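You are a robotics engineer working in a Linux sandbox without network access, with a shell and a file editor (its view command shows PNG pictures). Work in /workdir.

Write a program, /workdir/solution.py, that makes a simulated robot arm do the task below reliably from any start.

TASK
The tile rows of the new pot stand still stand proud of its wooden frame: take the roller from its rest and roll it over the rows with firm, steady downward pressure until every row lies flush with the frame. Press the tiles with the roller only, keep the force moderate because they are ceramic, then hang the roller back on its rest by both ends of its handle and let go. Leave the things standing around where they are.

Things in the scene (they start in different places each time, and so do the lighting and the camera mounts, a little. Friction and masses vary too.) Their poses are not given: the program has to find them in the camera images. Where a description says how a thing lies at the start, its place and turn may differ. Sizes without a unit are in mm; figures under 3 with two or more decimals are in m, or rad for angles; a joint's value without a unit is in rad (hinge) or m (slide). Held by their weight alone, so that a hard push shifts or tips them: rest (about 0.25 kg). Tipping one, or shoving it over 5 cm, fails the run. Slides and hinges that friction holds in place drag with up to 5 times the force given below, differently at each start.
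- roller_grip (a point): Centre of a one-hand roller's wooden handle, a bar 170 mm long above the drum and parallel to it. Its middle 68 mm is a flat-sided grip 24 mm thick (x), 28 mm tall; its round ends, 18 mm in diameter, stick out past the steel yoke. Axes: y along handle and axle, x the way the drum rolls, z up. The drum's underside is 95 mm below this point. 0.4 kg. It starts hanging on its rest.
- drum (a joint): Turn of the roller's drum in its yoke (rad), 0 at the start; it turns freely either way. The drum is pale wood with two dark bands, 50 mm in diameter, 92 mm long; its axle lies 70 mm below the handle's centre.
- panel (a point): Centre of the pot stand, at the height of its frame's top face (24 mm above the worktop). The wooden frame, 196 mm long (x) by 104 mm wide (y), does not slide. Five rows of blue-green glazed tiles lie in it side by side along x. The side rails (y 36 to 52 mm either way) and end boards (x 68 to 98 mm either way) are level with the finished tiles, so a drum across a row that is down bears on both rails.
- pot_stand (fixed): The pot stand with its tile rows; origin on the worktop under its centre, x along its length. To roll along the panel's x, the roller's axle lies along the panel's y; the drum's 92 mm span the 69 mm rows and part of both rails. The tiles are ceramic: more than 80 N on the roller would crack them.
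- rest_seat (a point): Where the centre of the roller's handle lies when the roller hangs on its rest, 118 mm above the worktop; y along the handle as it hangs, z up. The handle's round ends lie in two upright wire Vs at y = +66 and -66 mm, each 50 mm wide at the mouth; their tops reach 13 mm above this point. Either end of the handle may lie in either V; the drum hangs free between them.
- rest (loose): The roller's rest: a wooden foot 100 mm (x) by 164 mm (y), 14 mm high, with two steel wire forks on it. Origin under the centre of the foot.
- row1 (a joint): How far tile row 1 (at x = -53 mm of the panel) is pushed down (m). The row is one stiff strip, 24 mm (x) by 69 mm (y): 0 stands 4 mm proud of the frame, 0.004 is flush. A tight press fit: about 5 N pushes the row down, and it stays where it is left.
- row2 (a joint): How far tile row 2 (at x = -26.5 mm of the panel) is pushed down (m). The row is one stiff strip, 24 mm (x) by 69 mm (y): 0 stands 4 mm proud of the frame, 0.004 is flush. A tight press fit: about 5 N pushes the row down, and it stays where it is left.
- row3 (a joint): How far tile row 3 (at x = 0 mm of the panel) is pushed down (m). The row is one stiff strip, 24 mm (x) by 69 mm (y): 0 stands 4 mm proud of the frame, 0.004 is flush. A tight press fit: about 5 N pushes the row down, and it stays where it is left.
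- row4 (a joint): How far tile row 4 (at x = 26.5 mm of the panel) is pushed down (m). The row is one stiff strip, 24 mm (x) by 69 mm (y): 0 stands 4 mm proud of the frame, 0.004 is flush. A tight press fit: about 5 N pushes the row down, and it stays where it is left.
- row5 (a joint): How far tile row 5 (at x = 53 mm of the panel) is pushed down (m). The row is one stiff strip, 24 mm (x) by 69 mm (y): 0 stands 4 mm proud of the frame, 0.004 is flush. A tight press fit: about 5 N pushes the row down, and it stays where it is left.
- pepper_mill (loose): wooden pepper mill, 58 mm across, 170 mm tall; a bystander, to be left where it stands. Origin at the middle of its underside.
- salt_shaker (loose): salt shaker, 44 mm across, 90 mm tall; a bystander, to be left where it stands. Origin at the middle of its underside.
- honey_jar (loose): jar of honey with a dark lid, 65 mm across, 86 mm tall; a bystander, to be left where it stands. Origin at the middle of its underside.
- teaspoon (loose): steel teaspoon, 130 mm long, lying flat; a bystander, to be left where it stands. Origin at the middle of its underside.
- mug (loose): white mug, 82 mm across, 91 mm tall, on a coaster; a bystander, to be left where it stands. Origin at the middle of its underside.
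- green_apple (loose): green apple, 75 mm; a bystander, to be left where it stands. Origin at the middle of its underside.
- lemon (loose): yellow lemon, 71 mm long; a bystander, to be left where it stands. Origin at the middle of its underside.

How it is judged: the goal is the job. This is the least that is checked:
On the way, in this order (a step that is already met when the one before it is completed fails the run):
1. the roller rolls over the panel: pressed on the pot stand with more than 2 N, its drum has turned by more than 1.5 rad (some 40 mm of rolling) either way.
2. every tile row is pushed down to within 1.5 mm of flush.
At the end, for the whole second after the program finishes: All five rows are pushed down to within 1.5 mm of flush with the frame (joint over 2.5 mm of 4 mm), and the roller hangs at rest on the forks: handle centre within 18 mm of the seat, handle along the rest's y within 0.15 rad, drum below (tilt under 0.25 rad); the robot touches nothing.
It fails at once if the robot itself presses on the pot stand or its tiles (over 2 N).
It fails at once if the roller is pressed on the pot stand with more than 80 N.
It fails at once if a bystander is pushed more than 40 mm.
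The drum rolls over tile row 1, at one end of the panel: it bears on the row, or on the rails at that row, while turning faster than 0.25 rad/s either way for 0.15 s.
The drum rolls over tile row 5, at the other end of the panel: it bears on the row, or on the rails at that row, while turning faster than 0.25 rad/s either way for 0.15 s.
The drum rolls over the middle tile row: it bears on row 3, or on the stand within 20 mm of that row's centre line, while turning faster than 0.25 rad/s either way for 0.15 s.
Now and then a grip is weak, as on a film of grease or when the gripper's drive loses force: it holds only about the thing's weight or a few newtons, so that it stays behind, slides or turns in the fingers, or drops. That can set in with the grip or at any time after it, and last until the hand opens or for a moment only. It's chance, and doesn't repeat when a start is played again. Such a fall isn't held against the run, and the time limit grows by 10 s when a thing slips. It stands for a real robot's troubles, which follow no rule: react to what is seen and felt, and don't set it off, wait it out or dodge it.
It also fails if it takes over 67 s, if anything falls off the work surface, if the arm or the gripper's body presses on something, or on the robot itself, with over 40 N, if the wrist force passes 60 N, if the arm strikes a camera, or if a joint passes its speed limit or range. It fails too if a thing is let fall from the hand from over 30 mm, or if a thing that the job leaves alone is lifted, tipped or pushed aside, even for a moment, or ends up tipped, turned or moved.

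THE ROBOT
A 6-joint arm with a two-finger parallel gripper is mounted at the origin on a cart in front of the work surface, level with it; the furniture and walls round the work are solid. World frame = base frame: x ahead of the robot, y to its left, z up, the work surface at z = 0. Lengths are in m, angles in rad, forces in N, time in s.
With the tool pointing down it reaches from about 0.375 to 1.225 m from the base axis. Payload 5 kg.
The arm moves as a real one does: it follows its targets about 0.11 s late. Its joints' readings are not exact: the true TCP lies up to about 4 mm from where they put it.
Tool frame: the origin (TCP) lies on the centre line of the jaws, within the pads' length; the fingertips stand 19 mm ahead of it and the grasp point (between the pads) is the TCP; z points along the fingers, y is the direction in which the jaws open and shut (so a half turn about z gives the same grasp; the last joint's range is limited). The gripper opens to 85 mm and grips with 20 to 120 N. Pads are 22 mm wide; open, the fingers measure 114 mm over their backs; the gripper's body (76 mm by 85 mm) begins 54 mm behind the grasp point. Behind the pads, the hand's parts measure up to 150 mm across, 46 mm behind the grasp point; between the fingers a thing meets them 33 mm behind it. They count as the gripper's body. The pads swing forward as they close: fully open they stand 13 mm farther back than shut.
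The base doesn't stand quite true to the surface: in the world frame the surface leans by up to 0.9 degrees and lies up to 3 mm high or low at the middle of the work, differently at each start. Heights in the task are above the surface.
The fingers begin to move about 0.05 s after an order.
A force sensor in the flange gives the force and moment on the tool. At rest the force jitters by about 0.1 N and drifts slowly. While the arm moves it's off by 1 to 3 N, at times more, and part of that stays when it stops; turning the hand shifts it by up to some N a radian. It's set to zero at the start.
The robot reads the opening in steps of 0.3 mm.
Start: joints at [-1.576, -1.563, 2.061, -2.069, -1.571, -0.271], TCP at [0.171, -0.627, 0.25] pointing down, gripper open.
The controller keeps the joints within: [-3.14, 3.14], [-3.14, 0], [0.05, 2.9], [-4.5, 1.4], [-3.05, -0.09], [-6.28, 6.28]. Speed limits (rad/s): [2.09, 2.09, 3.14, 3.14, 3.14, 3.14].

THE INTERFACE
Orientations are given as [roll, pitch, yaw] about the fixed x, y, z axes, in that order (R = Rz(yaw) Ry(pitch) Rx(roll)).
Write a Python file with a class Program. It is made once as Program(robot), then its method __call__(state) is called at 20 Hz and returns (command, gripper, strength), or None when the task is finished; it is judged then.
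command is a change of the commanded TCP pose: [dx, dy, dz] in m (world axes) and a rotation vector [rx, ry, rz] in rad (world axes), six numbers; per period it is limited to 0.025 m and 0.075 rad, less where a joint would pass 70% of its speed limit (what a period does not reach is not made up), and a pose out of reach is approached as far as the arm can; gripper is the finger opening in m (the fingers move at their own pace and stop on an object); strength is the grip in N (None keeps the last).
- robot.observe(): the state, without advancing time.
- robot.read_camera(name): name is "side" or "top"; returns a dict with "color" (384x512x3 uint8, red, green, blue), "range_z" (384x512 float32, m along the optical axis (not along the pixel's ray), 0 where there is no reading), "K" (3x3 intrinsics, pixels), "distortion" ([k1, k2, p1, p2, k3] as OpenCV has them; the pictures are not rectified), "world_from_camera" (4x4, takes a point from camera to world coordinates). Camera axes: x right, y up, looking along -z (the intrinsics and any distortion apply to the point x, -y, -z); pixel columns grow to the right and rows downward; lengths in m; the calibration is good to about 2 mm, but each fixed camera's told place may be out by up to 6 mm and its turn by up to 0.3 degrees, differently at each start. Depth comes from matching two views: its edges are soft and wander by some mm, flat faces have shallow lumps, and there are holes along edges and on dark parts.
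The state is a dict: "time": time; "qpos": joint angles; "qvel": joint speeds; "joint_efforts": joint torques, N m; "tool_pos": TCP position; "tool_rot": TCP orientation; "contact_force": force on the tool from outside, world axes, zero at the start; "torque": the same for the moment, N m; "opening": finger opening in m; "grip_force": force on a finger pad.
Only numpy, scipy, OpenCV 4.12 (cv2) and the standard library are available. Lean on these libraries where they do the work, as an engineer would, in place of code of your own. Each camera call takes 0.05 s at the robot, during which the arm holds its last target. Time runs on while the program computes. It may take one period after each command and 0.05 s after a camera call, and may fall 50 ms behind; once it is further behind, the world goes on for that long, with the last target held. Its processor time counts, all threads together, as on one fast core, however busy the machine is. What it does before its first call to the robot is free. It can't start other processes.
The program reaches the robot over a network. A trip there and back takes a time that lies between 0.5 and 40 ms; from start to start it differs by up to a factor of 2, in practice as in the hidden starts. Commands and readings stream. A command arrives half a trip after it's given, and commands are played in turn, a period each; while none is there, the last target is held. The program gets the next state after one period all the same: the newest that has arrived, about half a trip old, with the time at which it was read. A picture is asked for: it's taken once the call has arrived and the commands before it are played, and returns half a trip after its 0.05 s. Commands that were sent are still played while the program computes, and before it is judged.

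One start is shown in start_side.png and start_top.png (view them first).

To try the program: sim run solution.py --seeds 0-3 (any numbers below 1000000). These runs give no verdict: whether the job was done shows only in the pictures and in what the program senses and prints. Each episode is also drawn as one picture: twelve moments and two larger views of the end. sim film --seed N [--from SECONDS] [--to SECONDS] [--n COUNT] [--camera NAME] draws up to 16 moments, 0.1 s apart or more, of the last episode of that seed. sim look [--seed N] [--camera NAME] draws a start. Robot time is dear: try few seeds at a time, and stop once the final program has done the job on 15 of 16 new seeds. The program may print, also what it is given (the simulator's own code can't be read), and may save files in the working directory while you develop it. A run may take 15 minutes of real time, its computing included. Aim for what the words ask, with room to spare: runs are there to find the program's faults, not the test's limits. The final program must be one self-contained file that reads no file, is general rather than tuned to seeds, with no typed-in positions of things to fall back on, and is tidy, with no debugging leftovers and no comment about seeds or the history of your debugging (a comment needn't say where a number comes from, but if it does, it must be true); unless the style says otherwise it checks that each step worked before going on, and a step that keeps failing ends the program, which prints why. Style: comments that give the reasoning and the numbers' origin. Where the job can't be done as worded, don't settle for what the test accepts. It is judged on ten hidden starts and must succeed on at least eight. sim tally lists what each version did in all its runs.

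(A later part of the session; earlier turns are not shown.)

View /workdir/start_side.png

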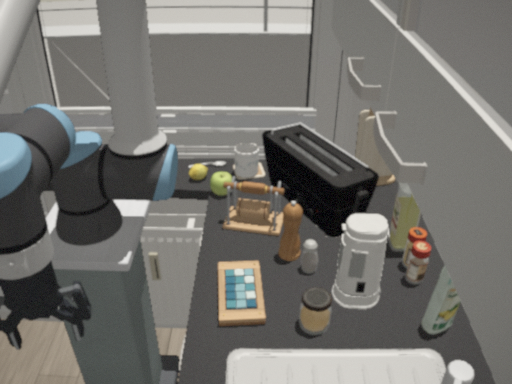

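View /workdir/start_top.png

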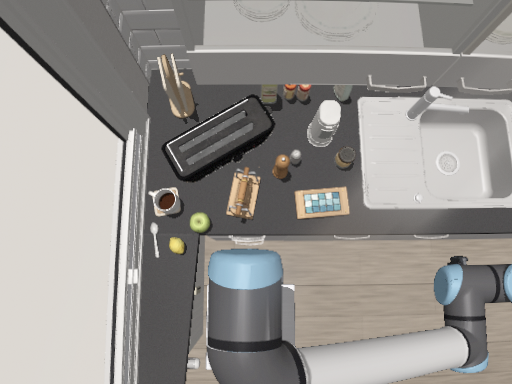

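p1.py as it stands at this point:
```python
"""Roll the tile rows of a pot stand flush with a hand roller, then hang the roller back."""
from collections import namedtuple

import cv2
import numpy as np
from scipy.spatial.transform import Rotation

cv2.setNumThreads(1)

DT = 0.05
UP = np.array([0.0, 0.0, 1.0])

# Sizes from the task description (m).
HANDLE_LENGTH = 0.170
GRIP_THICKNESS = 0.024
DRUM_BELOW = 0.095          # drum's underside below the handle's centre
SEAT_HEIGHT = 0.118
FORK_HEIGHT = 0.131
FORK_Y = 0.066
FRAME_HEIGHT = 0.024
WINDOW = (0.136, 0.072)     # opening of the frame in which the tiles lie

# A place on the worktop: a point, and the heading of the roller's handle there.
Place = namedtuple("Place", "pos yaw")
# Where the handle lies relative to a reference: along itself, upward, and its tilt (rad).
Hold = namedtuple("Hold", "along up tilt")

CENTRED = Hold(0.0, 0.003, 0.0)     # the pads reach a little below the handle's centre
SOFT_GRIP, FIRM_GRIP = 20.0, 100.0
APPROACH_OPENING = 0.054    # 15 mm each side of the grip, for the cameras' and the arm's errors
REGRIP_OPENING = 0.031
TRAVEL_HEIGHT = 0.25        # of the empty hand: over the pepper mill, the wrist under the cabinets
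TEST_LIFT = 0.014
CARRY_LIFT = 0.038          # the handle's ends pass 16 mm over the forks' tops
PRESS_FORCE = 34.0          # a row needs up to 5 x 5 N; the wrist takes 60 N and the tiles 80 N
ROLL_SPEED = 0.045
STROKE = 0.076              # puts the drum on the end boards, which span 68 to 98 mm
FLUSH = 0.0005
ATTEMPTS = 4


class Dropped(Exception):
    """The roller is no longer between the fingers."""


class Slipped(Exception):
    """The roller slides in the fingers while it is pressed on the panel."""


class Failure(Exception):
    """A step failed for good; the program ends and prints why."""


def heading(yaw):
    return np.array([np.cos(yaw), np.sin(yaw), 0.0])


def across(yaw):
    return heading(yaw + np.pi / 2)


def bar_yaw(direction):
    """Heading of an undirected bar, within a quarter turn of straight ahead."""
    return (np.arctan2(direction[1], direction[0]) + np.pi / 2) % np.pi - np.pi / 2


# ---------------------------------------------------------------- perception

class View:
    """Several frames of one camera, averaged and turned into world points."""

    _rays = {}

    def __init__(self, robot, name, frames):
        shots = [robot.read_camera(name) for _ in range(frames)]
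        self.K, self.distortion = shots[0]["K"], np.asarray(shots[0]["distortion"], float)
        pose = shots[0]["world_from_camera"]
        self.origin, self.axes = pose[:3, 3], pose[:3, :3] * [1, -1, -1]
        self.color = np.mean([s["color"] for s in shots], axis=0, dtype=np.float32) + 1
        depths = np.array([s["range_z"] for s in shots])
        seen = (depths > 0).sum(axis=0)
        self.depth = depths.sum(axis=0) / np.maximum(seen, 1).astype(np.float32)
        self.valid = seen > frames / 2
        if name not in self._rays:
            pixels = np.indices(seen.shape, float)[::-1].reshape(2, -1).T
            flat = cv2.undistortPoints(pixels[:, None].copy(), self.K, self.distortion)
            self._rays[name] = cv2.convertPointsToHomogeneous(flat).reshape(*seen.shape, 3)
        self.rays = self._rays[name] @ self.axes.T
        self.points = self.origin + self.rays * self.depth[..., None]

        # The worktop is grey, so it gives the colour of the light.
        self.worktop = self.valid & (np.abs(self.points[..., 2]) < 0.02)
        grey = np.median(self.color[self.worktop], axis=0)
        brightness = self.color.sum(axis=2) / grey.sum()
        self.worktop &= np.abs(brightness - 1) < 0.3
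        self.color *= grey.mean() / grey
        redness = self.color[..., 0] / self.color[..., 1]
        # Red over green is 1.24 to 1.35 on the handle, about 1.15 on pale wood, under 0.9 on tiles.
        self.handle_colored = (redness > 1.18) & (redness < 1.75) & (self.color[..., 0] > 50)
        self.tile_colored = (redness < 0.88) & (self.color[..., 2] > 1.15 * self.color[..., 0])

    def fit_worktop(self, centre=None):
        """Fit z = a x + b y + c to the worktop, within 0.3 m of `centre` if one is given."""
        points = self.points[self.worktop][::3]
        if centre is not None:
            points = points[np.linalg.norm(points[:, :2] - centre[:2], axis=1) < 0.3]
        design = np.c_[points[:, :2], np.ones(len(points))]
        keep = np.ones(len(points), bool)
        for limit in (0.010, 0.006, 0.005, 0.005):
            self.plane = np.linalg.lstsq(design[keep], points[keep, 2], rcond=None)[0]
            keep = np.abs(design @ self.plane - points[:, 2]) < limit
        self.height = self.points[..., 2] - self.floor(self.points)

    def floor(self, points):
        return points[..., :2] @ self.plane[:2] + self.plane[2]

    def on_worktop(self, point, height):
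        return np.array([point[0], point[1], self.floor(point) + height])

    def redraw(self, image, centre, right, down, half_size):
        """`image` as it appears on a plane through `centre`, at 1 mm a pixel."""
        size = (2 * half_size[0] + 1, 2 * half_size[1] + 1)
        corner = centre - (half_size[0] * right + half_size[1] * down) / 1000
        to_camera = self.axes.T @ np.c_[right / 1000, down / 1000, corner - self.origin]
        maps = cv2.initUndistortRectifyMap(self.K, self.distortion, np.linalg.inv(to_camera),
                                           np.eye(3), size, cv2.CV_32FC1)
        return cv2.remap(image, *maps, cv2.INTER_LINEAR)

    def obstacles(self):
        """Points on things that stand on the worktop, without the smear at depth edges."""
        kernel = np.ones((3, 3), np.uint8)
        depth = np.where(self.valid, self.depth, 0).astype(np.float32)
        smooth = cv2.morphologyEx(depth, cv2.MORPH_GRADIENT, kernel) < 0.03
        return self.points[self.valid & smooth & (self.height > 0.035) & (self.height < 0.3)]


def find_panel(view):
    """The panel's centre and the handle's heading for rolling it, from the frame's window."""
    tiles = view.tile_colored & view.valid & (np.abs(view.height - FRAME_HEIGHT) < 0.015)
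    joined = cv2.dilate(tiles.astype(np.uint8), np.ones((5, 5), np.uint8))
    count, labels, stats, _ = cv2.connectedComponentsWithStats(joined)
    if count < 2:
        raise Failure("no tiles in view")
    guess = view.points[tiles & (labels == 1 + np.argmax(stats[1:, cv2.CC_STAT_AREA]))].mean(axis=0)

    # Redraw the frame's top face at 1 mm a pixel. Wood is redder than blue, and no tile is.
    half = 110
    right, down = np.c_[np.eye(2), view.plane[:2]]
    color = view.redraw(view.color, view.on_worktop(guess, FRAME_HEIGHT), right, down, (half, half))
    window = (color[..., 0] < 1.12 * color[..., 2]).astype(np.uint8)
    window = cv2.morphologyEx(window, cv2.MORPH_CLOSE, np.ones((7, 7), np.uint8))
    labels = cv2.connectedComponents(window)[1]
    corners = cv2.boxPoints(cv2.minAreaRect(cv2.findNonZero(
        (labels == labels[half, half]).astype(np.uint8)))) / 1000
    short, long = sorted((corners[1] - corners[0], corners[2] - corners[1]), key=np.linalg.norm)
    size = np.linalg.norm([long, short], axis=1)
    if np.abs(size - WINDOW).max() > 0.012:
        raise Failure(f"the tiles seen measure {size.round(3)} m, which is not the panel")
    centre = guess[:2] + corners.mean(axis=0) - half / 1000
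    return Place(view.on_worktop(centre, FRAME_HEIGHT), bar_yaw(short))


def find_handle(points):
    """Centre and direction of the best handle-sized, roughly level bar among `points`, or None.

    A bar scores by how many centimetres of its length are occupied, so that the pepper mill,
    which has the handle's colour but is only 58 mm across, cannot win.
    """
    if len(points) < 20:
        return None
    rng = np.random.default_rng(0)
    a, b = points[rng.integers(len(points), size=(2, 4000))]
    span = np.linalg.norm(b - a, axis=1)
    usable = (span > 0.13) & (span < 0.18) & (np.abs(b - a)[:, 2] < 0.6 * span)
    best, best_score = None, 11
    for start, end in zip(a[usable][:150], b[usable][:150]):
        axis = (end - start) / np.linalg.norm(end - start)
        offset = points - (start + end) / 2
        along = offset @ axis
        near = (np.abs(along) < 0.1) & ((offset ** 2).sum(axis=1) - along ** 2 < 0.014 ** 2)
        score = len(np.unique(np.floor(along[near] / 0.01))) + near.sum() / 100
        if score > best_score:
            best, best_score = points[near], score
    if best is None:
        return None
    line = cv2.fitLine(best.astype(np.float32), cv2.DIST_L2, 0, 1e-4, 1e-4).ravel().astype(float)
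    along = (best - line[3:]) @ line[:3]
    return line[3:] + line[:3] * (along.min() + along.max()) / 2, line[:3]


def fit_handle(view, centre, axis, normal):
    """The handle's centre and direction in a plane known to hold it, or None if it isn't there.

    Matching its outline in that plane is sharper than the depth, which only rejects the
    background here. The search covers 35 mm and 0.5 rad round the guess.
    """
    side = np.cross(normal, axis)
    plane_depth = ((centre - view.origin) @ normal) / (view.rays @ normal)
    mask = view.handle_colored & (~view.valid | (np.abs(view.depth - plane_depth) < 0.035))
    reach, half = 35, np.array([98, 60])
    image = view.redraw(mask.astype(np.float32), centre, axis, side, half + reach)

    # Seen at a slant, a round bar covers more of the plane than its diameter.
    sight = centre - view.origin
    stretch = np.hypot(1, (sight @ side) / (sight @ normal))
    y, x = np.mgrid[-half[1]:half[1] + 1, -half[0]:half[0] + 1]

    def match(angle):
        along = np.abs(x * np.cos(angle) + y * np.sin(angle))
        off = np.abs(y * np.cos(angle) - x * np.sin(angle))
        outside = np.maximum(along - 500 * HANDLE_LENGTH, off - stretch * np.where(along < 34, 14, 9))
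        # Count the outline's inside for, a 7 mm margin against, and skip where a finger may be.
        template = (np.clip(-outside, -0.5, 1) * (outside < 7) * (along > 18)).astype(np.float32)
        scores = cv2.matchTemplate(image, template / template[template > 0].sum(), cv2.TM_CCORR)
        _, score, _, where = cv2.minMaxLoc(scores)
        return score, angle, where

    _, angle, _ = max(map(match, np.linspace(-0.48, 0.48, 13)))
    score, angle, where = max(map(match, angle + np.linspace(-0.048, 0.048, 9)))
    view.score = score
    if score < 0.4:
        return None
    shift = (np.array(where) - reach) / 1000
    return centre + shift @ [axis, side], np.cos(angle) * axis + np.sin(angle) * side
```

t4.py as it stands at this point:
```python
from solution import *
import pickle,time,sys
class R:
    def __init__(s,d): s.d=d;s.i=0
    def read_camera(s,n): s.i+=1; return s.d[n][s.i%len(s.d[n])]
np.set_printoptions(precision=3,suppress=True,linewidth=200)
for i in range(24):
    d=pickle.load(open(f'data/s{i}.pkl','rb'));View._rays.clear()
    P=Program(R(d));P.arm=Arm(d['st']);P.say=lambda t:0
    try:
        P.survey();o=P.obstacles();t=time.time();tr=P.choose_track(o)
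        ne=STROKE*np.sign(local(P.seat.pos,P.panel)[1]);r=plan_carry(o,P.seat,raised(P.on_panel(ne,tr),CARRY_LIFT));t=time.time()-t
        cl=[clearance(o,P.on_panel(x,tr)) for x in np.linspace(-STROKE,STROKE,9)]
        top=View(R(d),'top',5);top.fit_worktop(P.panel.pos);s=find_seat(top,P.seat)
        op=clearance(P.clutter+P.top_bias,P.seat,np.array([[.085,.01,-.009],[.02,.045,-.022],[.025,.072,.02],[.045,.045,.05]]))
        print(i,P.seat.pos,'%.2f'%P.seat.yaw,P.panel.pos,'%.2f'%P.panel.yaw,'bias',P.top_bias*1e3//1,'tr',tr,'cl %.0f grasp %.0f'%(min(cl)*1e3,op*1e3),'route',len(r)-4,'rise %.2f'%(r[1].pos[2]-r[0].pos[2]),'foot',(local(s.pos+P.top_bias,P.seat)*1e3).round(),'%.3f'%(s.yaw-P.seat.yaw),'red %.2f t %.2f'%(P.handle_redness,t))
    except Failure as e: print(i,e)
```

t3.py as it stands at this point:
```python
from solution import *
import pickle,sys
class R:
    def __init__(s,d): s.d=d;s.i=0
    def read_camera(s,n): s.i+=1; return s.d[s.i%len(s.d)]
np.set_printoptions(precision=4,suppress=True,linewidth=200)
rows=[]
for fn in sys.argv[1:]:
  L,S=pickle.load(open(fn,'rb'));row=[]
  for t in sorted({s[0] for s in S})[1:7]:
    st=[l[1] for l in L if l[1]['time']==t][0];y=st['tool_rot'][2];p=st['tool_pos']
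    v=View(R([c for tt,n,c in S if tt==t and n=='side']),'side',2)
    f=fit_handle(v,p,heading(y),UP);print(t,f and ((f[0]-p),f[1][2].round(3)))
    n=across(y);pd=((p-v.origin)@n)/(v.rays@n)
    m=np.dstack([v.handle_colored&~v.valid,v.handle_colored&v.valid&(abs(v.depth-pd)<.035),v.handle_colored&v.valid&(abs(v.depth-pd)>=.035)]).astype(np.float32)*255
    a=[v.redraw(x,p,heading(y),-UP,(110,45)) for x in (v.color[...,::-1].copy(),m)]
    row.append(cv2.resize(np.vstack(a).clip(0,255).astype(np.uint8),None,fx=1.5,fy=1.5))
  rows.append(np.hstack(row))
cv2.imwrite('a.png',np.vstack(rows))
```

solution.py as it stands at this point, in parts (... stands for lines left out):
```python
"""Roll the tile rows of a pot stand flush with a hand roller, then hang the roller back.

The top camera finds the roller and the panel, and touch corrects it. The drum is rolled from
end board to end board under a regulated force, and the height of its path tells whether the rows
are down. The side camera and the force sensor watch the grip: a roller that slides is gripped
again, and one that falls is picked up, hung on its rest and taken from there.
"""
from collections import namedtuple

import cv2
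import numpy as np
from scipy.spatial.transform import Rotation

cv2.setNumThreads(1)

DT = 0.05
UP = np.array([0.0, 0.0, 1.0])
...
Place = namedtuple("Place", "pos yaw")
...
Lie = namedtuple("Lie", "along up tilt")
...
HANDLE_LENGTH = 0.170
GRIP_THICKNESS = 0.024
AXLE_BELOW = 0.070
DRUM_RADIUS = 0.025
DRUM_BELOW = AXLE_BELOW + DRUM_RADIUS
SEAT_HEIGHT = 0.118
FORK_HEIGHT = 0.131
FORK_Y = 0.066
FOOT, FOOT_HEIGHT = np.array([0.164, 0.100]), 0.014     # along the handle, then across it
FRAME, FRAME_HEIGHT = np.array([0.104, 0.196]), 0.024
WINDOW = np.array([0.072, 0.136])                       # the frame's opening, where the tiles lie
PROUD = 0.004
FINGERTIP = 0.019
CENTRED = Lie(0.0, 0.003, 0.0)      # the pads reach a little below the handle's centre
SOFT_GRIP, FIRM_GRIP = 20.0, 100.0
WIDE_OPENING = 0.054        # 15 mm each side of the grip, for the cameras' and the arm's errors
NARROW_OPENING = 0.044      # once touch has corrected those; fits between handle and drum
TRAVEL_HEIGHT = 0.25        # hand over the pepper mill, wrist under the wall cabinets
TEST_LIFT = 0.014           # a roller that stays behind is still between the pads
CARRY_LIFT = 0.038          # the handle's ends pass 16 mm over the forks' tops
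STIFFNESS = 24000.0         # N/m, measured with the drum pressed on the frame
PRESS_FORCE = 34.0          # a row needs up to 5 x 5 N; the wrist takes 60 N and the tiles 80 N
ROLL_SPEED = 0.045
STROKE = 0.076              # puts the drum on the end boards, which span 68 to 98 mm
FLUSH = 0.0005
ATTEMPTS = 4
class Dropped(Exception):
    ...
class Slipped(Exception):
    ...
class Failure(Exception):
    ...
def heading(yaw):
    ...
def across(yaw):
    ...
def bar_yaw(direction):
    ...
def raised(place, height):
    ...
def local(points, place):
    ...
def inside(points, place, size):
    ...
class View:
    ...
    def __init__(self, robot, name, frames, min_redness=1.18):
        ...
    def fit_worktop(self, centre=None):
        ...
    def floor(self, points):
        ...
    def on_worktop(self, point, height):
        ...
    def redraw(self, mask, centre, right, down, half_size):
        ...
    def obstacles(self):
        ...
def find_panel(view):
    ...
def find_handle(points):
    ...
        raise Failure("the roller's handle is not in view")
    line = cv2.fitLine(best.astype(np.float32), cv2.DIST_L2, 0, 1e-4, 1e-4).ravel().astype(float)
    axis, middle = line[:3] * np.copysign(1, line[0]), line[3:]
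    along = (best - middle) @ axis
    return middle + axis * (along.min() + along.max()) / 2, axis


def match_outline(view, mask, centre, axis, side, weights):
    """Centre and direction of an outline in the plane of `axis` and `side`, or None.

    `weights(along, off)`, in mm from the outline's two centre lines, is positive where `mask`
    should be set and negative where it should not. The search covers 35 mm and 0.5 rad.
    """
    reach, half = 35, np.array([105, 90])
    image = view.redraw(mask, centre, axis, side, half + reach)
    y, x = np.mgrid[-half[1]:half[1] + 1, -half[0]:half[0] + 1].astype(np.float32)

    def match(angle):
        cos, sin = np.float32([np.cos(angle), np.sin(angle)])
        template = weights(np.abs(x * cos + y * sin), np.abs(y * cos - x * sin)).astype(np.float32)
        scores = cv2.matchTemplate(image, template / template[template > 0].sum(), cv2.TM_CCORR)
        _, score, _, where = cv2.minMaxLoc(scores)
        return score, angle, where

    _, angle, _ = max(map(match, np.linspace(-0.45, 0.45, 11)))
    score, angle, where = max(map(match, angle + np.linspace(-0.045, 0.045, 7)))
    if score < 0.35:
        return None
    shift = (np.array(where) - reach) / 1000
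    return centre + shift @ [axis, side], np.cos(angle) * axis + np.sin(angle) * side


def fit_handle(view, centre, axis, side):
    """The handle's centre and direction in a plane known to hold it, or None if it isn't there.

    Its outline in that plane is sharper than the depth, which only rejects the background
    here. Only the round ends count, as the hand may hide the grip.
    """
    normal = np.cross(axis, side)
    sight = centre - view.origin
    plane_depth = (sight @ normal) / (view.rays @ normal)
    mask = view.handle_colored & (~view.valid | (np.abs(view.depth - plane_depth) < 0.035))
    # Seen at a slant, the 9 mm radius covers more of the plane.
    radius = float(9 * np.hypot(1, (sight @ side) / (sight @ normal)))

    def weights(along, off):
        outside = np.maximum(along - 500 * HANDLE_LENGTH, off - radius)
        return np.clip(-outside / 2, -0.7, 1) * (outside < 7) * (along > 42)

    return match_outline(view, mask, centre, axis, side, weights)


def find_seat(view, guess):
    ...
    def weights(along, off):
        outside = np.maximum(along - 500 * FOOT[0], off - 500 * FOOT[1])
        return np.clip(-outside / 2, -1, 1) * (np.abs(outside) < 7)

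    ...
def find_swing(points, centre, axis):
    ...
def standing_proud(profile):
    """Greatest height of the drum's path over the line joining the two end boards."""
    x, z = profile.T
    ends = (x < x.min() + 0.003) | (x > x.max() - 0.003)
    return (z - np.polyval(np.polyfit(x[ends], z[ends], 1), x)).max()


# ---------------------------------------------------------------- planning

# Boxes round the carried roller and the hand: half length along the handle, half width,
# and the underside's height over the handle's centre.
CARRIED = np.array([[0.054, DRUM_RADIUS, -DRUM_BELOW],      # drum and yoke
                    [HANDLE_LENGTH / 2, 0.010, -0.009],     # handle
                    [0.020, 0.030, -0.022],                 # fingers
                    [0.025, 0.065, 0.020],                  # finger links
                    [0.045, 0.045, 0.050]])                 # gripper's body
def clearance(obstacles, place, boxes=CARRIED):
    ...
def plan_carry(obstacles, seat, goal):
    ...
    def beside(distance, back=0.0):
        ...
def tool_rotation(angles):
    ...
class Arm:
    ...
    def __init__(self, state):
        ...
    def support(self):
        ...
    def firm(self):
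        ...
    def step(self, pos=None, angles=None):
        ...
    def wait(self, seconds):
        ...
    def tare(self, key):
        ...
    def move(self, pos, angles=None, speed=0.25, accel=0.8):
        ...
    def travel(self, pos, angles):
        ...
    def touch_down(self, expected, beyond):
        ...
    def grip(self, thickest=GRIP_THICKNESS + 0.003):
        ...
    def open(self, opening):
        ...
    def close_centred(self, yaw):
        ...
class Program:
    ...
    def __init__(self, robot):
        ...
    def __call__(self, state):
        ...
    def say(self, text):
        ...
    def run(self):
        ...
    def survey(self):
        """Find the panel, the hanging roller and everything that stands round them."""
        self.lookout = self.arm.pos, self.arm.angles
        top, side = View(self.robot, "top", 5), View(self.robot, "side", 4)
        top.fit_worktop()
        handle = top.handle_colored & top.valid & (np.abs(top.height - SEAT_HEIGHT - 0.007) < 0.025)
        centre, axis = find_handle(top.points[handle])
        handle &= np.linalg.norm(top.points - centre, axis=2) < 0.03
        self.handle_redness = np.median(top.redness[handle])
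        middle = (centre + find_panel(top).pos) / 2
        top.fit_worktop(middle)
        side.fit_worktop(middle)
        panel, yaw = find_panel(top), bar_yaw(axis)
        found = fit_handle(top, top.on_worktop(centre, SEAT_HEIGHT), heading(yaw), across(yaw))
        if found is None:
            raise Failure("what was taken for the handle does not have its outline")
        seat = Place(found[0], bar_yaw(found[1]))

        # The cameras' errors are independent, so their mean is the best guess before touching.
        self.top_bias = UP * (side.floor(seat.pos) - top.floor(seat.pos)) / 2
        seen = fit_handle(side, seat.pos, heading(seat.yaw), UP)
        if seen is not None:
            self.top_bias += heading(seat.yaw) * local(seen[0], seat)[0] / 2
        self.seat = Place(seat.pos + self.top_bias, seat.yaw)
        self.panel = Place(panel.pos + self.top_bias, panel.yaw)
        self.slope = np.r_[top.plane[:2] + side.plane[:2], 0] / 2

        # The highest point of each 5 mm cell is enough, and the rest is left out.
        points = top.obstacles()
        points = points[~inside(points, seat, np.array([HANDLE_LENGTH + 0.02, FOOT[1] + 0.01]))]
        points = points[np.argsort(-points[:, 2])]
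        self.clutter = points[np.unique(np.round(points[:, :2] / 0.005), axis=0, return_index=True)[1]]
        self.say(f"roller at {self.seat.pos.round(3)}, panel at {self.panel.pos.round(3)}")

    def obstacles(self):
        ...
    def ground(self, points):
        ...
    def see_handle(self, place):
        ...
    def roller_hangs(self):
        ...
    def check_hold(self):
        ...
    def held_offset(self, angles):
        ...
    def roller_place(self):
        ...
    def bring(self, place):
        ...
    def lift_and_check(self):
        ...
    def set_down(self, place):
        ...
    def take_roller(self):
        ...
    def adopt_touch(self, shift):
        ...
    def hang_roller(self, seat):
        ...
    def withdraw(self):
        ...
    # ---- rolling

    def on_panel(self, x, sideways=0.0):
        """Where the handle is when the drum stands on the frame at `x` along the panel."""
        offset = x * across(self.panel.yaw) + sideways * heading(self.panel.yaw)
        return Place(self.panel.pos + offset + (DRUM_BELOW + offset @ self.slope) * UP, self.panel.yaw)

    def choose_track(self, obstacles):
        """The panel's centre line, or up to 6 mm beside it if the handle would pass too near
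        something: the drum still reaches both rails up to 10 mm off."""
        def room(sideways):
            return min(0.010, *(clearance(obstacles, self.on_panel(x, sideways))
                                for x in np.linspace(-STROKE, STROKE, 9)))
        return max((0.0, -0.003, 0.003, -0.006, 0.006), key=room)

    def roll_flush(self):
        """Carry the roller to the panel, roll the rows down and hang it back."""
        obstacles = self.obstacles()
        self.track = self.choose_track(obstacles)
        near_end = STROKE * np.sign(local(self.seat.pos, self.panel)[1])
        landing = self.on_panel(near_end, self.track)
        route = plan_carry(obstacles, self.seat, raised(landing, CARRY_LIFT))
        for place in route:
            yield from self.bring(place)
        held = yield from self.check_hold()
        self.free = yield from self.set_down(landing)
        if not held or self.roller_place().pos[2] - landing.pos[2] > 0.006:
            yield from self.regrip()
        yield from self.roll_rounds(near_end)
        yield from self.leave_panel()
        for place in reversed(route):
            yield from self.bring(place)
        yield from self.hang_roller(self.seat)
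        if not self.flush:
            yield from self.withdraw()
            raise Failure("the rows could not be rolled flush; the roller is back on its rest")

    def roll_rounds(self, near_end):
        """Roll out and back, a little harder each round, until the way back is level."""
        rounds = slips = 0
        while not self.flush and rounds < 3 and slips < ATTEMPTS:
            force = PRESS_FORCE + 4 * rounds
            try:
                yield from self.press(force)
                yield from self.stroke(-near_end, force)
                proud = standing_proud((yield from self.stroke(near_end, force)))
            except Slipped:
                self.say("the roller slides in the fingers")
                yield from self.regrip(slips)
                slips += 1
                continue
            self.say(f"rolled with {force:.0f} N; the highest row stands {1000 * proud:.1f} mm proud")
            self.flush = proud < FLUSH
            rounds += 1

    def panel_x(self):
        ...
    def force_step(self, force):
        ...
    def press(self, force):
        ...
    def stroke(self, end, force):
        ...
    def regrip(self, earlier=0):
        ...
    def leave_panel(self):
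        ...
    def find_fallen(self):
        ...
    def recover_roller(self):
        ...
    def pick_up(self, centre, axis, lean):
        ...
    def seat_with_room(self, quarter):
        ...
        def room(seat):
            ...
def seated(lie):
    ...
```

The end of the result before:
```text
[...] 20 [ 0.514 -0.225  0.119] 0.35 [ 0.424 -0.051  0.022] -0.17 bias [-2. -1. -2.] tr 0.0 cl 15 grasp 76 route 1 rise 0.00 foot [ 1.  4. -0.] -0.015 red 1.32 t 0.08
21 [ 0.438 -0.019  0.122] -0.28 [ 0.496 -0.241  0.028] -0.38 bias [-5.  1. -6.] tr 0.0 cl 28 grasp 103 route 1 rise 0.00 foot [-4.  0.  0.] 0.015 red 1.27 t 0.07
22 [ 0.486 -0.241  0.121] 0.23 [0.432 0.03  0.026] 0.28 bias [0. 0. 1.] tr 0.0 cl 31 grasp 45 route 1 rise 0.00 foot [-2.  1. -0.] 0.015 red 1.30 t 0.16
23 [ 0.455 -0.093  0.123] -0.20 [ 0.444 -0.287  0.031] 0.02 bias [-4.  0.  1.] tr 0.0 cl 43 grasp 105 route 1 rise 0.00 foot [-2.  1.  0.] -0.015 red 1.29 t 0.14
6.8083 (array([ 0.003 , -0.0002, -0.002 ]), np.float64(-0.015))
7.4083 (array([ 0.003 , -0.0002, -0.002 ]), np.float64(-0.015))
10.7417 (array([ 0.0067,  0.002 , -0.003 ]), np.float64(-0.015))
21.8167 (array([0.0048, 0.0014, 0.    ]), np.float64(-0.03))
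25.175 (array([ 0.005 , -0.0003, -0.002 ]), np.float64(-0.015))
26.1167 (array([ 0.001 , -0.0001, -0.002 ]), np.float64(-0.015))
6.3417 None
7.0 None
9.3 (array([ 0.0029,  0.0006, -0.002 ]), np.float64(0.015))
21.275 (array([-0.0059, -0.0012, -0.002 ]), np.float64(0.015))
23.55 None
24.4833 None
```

```bash
cd /workdir; cat > t5.py <<'E'
from solution import *
import pickle,time,sys
class R:
    def __init__(s,d): s.d=d;s.i=0
    def read_camera(s,n): s.i+=1; return s.d[n][s.i%len(s.d[n])]
np.set_printoptions(precision=3,suppress=True,linewidth=200)
L=[]
for i in (5,11,15,18):
    d=pickle.load(open(f'data/s{i}.pkl','rb'));View._rays.clear()
    P=Program(R(d));P.arm=Arm(d['st']);P.say=lambda t:0;P.survey();o=P.obstacles()
    c=[(min(clearance(o[k:k+1],P.on_panel(x)) for x in np.linspace(-STROKE,STROKE,9)),k) for k in np.where(np.linalg.norm(o-P.panel.pos,axis=1)<.22)[0]]
    for g,k in sorted(c)[:5]: print(i,round(g,4),local(o[k],P.panel))
    L.append(np.vstack([cv2.resize(d['top'][0]['color'][130:250,190:360,::-1],(510,360),interpolation=2),cv2.resize(d['side'][0]['color'][170:350,180:435,::-1],(510,360),interpolation=2)]))
cv2.imwrite('a.png',np.hstack(L))
E
OMP_NUM_THREADS=1 python3 t5.py
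```

View /workdir/a.png

```text
5 0.0096 [-0.021 -0.141  0.104]
5 0.0115 [0.053 0.129 0.16 ]
5 0.0119 [0.051 0.131 0.165]
5 0.0133 [0.094 0.096 0.159]
5 0.0135 [-0.021 -0.151  0.104]
11 0.0099 [-0.007  0.146  0.106]
11 0.017 [-0.008  0.156  0.106]
11 0.0261 [-0.009  0.166  0.106]
11 0.0357 [-0.009  0.176  0.106]
11 0.0454 [-0.01   0.186  0.106]
15 0.0066 [-0.006  0.135  0.109]
15 0.0076 [-0.006  0.145  0.109]
15 0.0153 [-0.005  0.155  0.109]
15 0.0247 [-0.005  0.165  0.109]
15 0.0274 [0.103 0.085 0.066]
18 0.0 [0.083 0.077 0.16 ]
18 0.0 [0.08  0.083 0.166]
18 0.0 [0.083 0.08  0.168]
18 0.0006 [0.077 0.087 0.162]
18 0.0012 [0.086 0.087 0.169]
```

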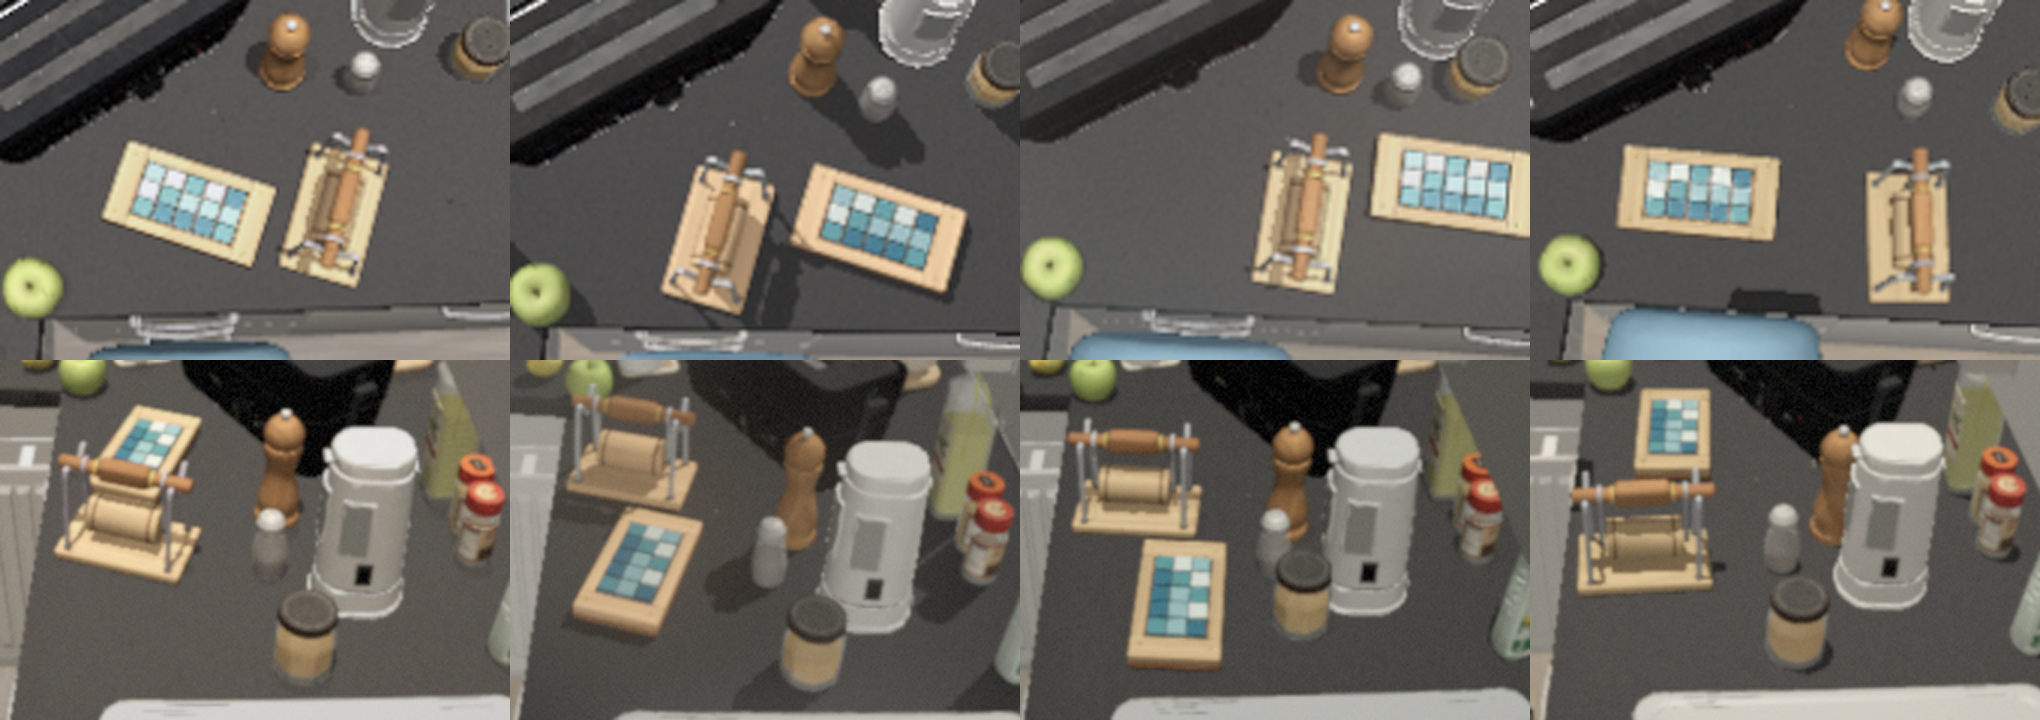

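```bash
cd /workdir; python3 - <<'E'
s=open('solution.py').read()
def rep(a,b):
    global s
    assert s.count(a)==1,a
    s=s.replace(a,b)
rep("from collections import namedtuple\n","from collections import namedtuple\nfrom functools import lru_cache\nfrom itertools import product\n")
rep('''def match_outline(''','''def edge_weights(outside):
    """+1 within an outline, -1 in a 7 mm margin round it, 0 beyond; ramped against aliasing."""
    return np.clip(-outside / 2, -1, 1) * np.clip((8 - outside) / 3, 0, 1)


def match_outline(''')
rep('''    # Seen at a slant, the 9 mm radius covers more of the plane.
    radius = float(9 * np.hypot(1, (sight @ side) / (sight @ normal)))
''','''    # Seen at a slant, the 9 mm radius covers more of the plane; the picture's blur adds 1.5 mm.
    radius = float(9 * np.hypot(1, (sight @ side) / (sight @ normal)) + 1.5)
''')
rep("return np.clip(-outside / 2, -0.7, 1) * (outside < 7) * (along > 42)","return edge_weights(outside) * np.clip((along - 44) / 3, 0, 1)")
rep("return np.clip(-outside / 2, -1, 1) * (np.abs(outside) < 7)","return edge_weights(outside) * np.clip((8 + outside) / 3, 0, 1)")
rep("    if score < 0.35:","    view.score = score\n    if score < 0.3:")
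rep('''    """Greatest height of the drum's path over the line joining the two end boards."""''','''    """Greatest distance of the drum's path from the line through its ends, on the end boards."""''')
rep("return (z - np.polyval(np.polyfit(x[ends], z[ends], 1), x)).max()","return np.abs(z - np.polyval(np.polyfit(x[ends], z[ends], 1), x)).max()")
rep('''[0.025, 0.065, 0.020],                  # finger links
''','''[0.020, 0.050, 0.008],                  # finger links
                    [0.020, 0.070, 0.030],                  # knuckles
''')
a=s.index("    def choose_track");b=s.index("    def roll_flush")
s=s[:a]+'''    def plan_stroke(self, obstacles):
        """The stroke's sideways offset and its ends, the one nearer the rest first.

        It follows the centre line from end board to end board, unless the handle, which is wider
        than the panel, would come within 10 mm of something. There is some play: 9 mm to the
        side the drum still spans the rows, and at 58 mm it has passed the last row's middle.
        """
        @lru_cache(None)
        def room(x, sideways):
            return clearance(obstacles, self.on_panel(x, sideways))

        def merit(choice):
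            sideways, left, right = choice
            gap = min(room(x, sideways) for x in (left, 0.04, 0.02, 0.0, -0.02, -0.04, right))
            return min(gap, 0.010) - 0.1 * (1.5 * abs(sideways) + right - left)

        reaches = np.linspace(STROKE, 0.058, 7)
        sideways, *ends = max(product(np.linspace(-0.009, 0.009, 7), reaches, -reaches), key=merit)
        return sideways, ends if local(self.seat.pos, self.panel)[1] > 0 else ends[::-1]

'''+s[b:]
rep('''        self.track = self.choose_track(obstacles)
        near_end = STROKE * np.sign(local(self.seat.pos, self.panel)[1])
''','''        self.track, (near_end, far_end) = self.plan_stroke(obstacles)
''')
s=s.replace("roll_rounds(near_end)","roll_rounds(near_end, far_end)").replace("roll_rounds(self, near_end)","roll_rounds(self, near_end, far_end)").replace("stroke(-near_end","stroke(far_end")
rep('''        points = points[np.argsort(-points[:, 2])]''','''        points = points[np.linalg.norm((points - middle)[:, :2], axis=1) < 0.45]
        points = points[np.argsort(-points[:, 2])]''')
open('solution.py','w').write(s)
t=open('t4.py').read()
t=t.replace("tr=P.choose_track(o)","tr,(ne,fe)=P.plan_stroke(o)").replace("ne=STROKE*np.sign(local(P.seat.pos,P.panel)[1]);","").replace("linspace(-STROKE,STROKE,9)","linspace(ne,fe,9)").replace("'tr',tr","'tr',np.array([tr,ne,fe])").replace("'red %.2f","'sc %.2f'%top.score,'red %.2f")
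open('t4.py','w').write(t)
E
sed -i 's/f\[1\]\[2\].round(3)))/f[1][2].round(3)),round(v.score,2))/' t3.py
OMP_NUM_THREADS=1 python3 t4.py; OMP_NUM_THREADS=1 python3 t3.py data/r16479982.pkl data/r16475774.pkl data/r16479312.pkl data/r16533255.pkl
```

```text
0 [0.458 0.021 0.12 ] 0.16 [ 0.473 -0.166  0.025] -0.17 bias [-2. -1. -1.] tr [ 0.     0.076 -0.076] cl 27 grasp 55 route 1 rise 0.00 foot [2. 2. 0.] 0.000 sc 0.64 red 1.30 t 0.20
1 [ 0.553 -0.206  0.115] -0.06 [0.431 0.044 0.023] 0.28 bias [ 2. -1.  1.] tr [ 0.    -0.076  0.076] cl 15 grasp 47 route 0 rise 0.08 foot [-3.  1. -0.] -0.015 sc 0.70 red 1.34 t 0.18
2 [ 0.491 -0.07   0.12 ] -0.30 [ 0.463 -0.275  0.023] -0.21 bias [ 0. -0. -2.] tr [ 0.     0.076 -0.076] cl 26 grasp 80 route 1 rise 0.00 foot [-1.  2.  0.] -0.015 sc 0.68 red 1.28 t 0.18
3 [ 0.495 -0.33   0.113] -0.24 [ 0.518 -0.088  0.019] 0.20 bias [ 1. -1. -4.] tr [ 0.    -0.076  0.076] cl 16 grasp 52 route 1 rise 0.00 foot [-1.  2.  0.] 0.000 sc 0.69 red 1.29 t 0.18
4 [ 0.472 -0.085  0.12 ] -0.24 [ 0.466 -0.301  0.026] 0.00 bias [ 4. -2.  2.] tr [ 0.     0.076 -0.076] cl 40 grasp 78 route 1 rise 0.00 foot [ 3.  1. -0.] 0.000 sc 0.70 red 1.28 t 0.15
5 [ 0.449 -0.181  0.116] -0.32 [0.468 0.003 0.024] -0.35 bias [0. 0. 3.] tr [ 0.    -0.076  0.076] cl 10 grasp 82 route 1 rise 0.00 foot [-3.  2.  0.] 0.000 sc 0.71 red 1.28 t 0.20
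6 [ 0.469 -0.038  0.124] -0.11 [ 0.524 -0.265  0.029] -0.26 bias [ 2. -1. -4.] tr [ 0.     0.076 -0.076] cl 39 grasp 67 route 1 rise 0.00 foot [-4. -0. -0.] 0.000 sc 0.73 red 1.24 t 0.18
7 [ 0.476 -0.159  0.115] 0.22 [0.461 0.036 0.023] -0.08 bias [-3. -1.  1.] tr [ 0.    -0.076  0.076] cl 11 grasp 69 route 1 rise 0.00 foot [ 1.  1. -0.] 0.000 sc 0.63 red 1.31 t 0.23
8 [ 0.485 -0.075  0.117] -0.11 [ 0.501 -0.259  0.023] -0.10 bias [ 1. -1.  1.] tr [ 0.     0.076 -0.076] cl 19 grasp 86 route 1 rise 0.00 foot [-4.  2. -0.] 0.015 sc 0.69 red 1.29 t 0.20
9 [ 0.466 -0.243  0.119] 0.29 [ 0.524 -0.036  0.024] 0.28 bias [-5. -2. -3.] tr [ 0.    -0.076  0.076] cl 10 grasp 61 route 1 rise 0.00 foot [-1.  1.  0.] 0.000 sc 0.66 red 1.30 t 0.23
10 [0.452 0.007 0.118] 0.25 [ 0.489 -0.291  0.021] -0.22 bias [0. 0. 6.] tr [ 0.     0.076 -0.076] cl 27 grasp 67 route 0 rise 0.00 foot [1. 2. 0.] -0.015 sc 0.62 red 1.28 t 0.24
11 [ 0.437 -0.019  0.117] -0.25 [ 0.455 -0.215  0.024] -0.31 bias [ 5. -2.  2.] tr [ 0.     0.076 -0.076] cl 19 grasp 102 route 1 rise 0.00 foot [ 1.  0. -0.] -0.015 sc 0.62 red 1.29 t 0.23
12 [ 0.452 -0.222  0.12 ] -0.27 [ 0.481 -0.027  0.025] 0.03 bias [ 0. -1. -2.] tr [ 0.    -0.076  0.076] cl 27 grasp 78 route 0 rise 0.00 foot [ 0.  0. -0.] 0.000 sc 0.72 red 1.31 t 0.20
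13 [ 0.454 -0.22   0.12 ] -0.36 [ 0.479 -0.007  0.027] -0.14 bias [0. 0. 1.] tr [ 0.    -0.076  0.076] cl 15 grasp 89 route 1 rise 0.00 foot [-2. -0. -0.] 0.000 sc 0.63 red 1.28 t 0.22
14 [ 0.451 -0.202  0.118] 0.16 [ 0.441 -0.012  0.023] 0.30 bias [-1. -1. -4.] tr [ 0.    -0.076  0.076] cl 20 grasp 81 route 1 rise 0.00 foot [ 1. -0.  0.] 0.000 sc 0.63 red 1.30 t 0.25
15 [ 0.447 -0.106  0.112] -0.12 [ 0.504 -0.288  0.016] -0.08 bias [ 0. -1. -3.] tr [ 0.     0.073 -0.076] cl 12 grasp 95 route 1 rise 0.00 foot [2. 3. 0.] 0.015 sc 0.69 red 1.27 t 0.19
16 [ 0.516 -0.236  0.122] 0.26 [ 0.476 -0.01   0.026] -0.05 bias [ 2.  0. -1.] tr [ 0.    -0.076  0.076] cl 18 grasp 66 route 1 rise 0.00 foot [-4.  1.  0.] -0.015 sc 0.61 red 1.29 t 0.24
17 [0.439 0.003 0.12 ] 0.07 [ 0.533 -0.296  0.023] -0.40 bias [ 0.  0. -3.] tr [ 0.     0.076 -0.076] cl 23 grasp 75 route 1 rise 0.04 foot [-1.  3.  0.] 0.000 sc 0.70 red 1.29 t 0.25
18 [ 0.436 -0.222  0.115] 0.03 [0.476 0.045 0.023] -0.03 bias [-1. -1.  7.] tr [-0.009 -0.076  0.058] cl 11 grasp 74 route 1 rise 0.00 foot [-0.  2. -0.] 0.000 sc 0.62 red 1.27 t 0.21
19 [ 0.481 -0.2    0.112] 0.03 [0.461 0.005 0.019] -0.31 bias [-2. -1.  3.] tr [ 0.    -0.076  0.076] cl 24 grasp 60 route 1 rise 0.00 foot [ 4.  3. -0.] 0.000 sc 0.60 red 1.30 t 0.20
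20 [ 0.514 -0.225  0.119] 0.35 [ 0.424 -0.051  0.022] -0.17 bias [-1. -1. -2.] tr [ 0.    -0.076  0.076] cl 15 grasp 77 route 1 rise 0.00 foot [ 1.  4. -0.] -0.015 sc 0.48 red 1.32 t 0.21
21 [ 0.44  -0.019  0.122] -0.28 [ 0.499 -0.242  0.028] -0.38 bias [-2.  0. -6.] tr [ 0.     0.076 -0.076] cl 28 grasp 102 route 1 rise 0.00 foot [-3.  0.  0.] 0.000 sc 0.71 red 1.27 t 0.15
22 [ 0.485 -0.241  0.121] 0.23 [0.431 0.03  0.026] 0.28 bias [-1. -1.  1.] tr [ 0.    -0.076  0.076] cl 31 grasp 45 route 1 rise 0.00 foot [-1.  1. -0.] 0.000 sc 0.63 red 1.30 t 0.23
23 [ 0.454 -0.093  0.123] -0.20 [ 0.444 -0.287  0.031] 0.02 bias [-4.  0.  1.] tr [ 0.     0.076 -0.076] cl 42 grasp 106 route 1 rise 0.00 foot [-1.  1.  0.] 0.000 sc 0.62 red 1.29 t 0.11
6.8083 (array([ 0.003 , -0.0002, -0.002 ]), np.float64(-0.015)) 0.67
7.4083 (array([ 0.003 , -0.0002, -0.002 ]), np.float64(-0.0)) 0.72
10.7417 (array([-0.001 , -0.0003, -0.003 ]), np.float64(-0.015)) 0.7
21.8167 (array([0.0029, 0.0008, 0.    ]), np.float64(-0.03)) 0.71
25.175 (array([ 0.005 , -0.0003, -0.003 ]), np.float64(-0.0)) 0.7
26.1167 (array([ 0.   ,  0.   , -0.002]), np.float64(-0.015)) 0.74
6.2417 None 0.2
6.825 None 0.26
8.9083 None 0.22
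19.8 None 0.08
21.9417 None 0.29
22.8417 None 0.26
6.3417 None 0.16
7.0 None 0.2
9.3 (array([ 0.   ,  0.   , -0.002]), np.float64(0.015)) 0.68
21.275 (array([-0.0059, -0.0012, -0.002 ]), np.float64(0.015)) 0.67
23.55 None 0.18
24.4833 None 0.19
6.9667 (array([ 0.0019, -0.0005,  0.    ]), np.float64(-0.0)) 0.3
7.65 (array([ 0.0019, -0.0005, -0.011 ]), np.float64(-0.03)) 0.37
8.875 (array([ 0.0019, -0.0005, -0.013 ]), np.float64(-0.0)) 0.34
11.5 (array([ 0.0029, -0.0007,  0.    ]), np.float64(-0.0)) 0.48
13.725 (array([ 0.002, -0.   , -0.001]), np.float64(-0.0)) 0.74
24.575 (array([ 0.003,  0.   , -0.001]), np.float64(-0.015)) 0.68
```

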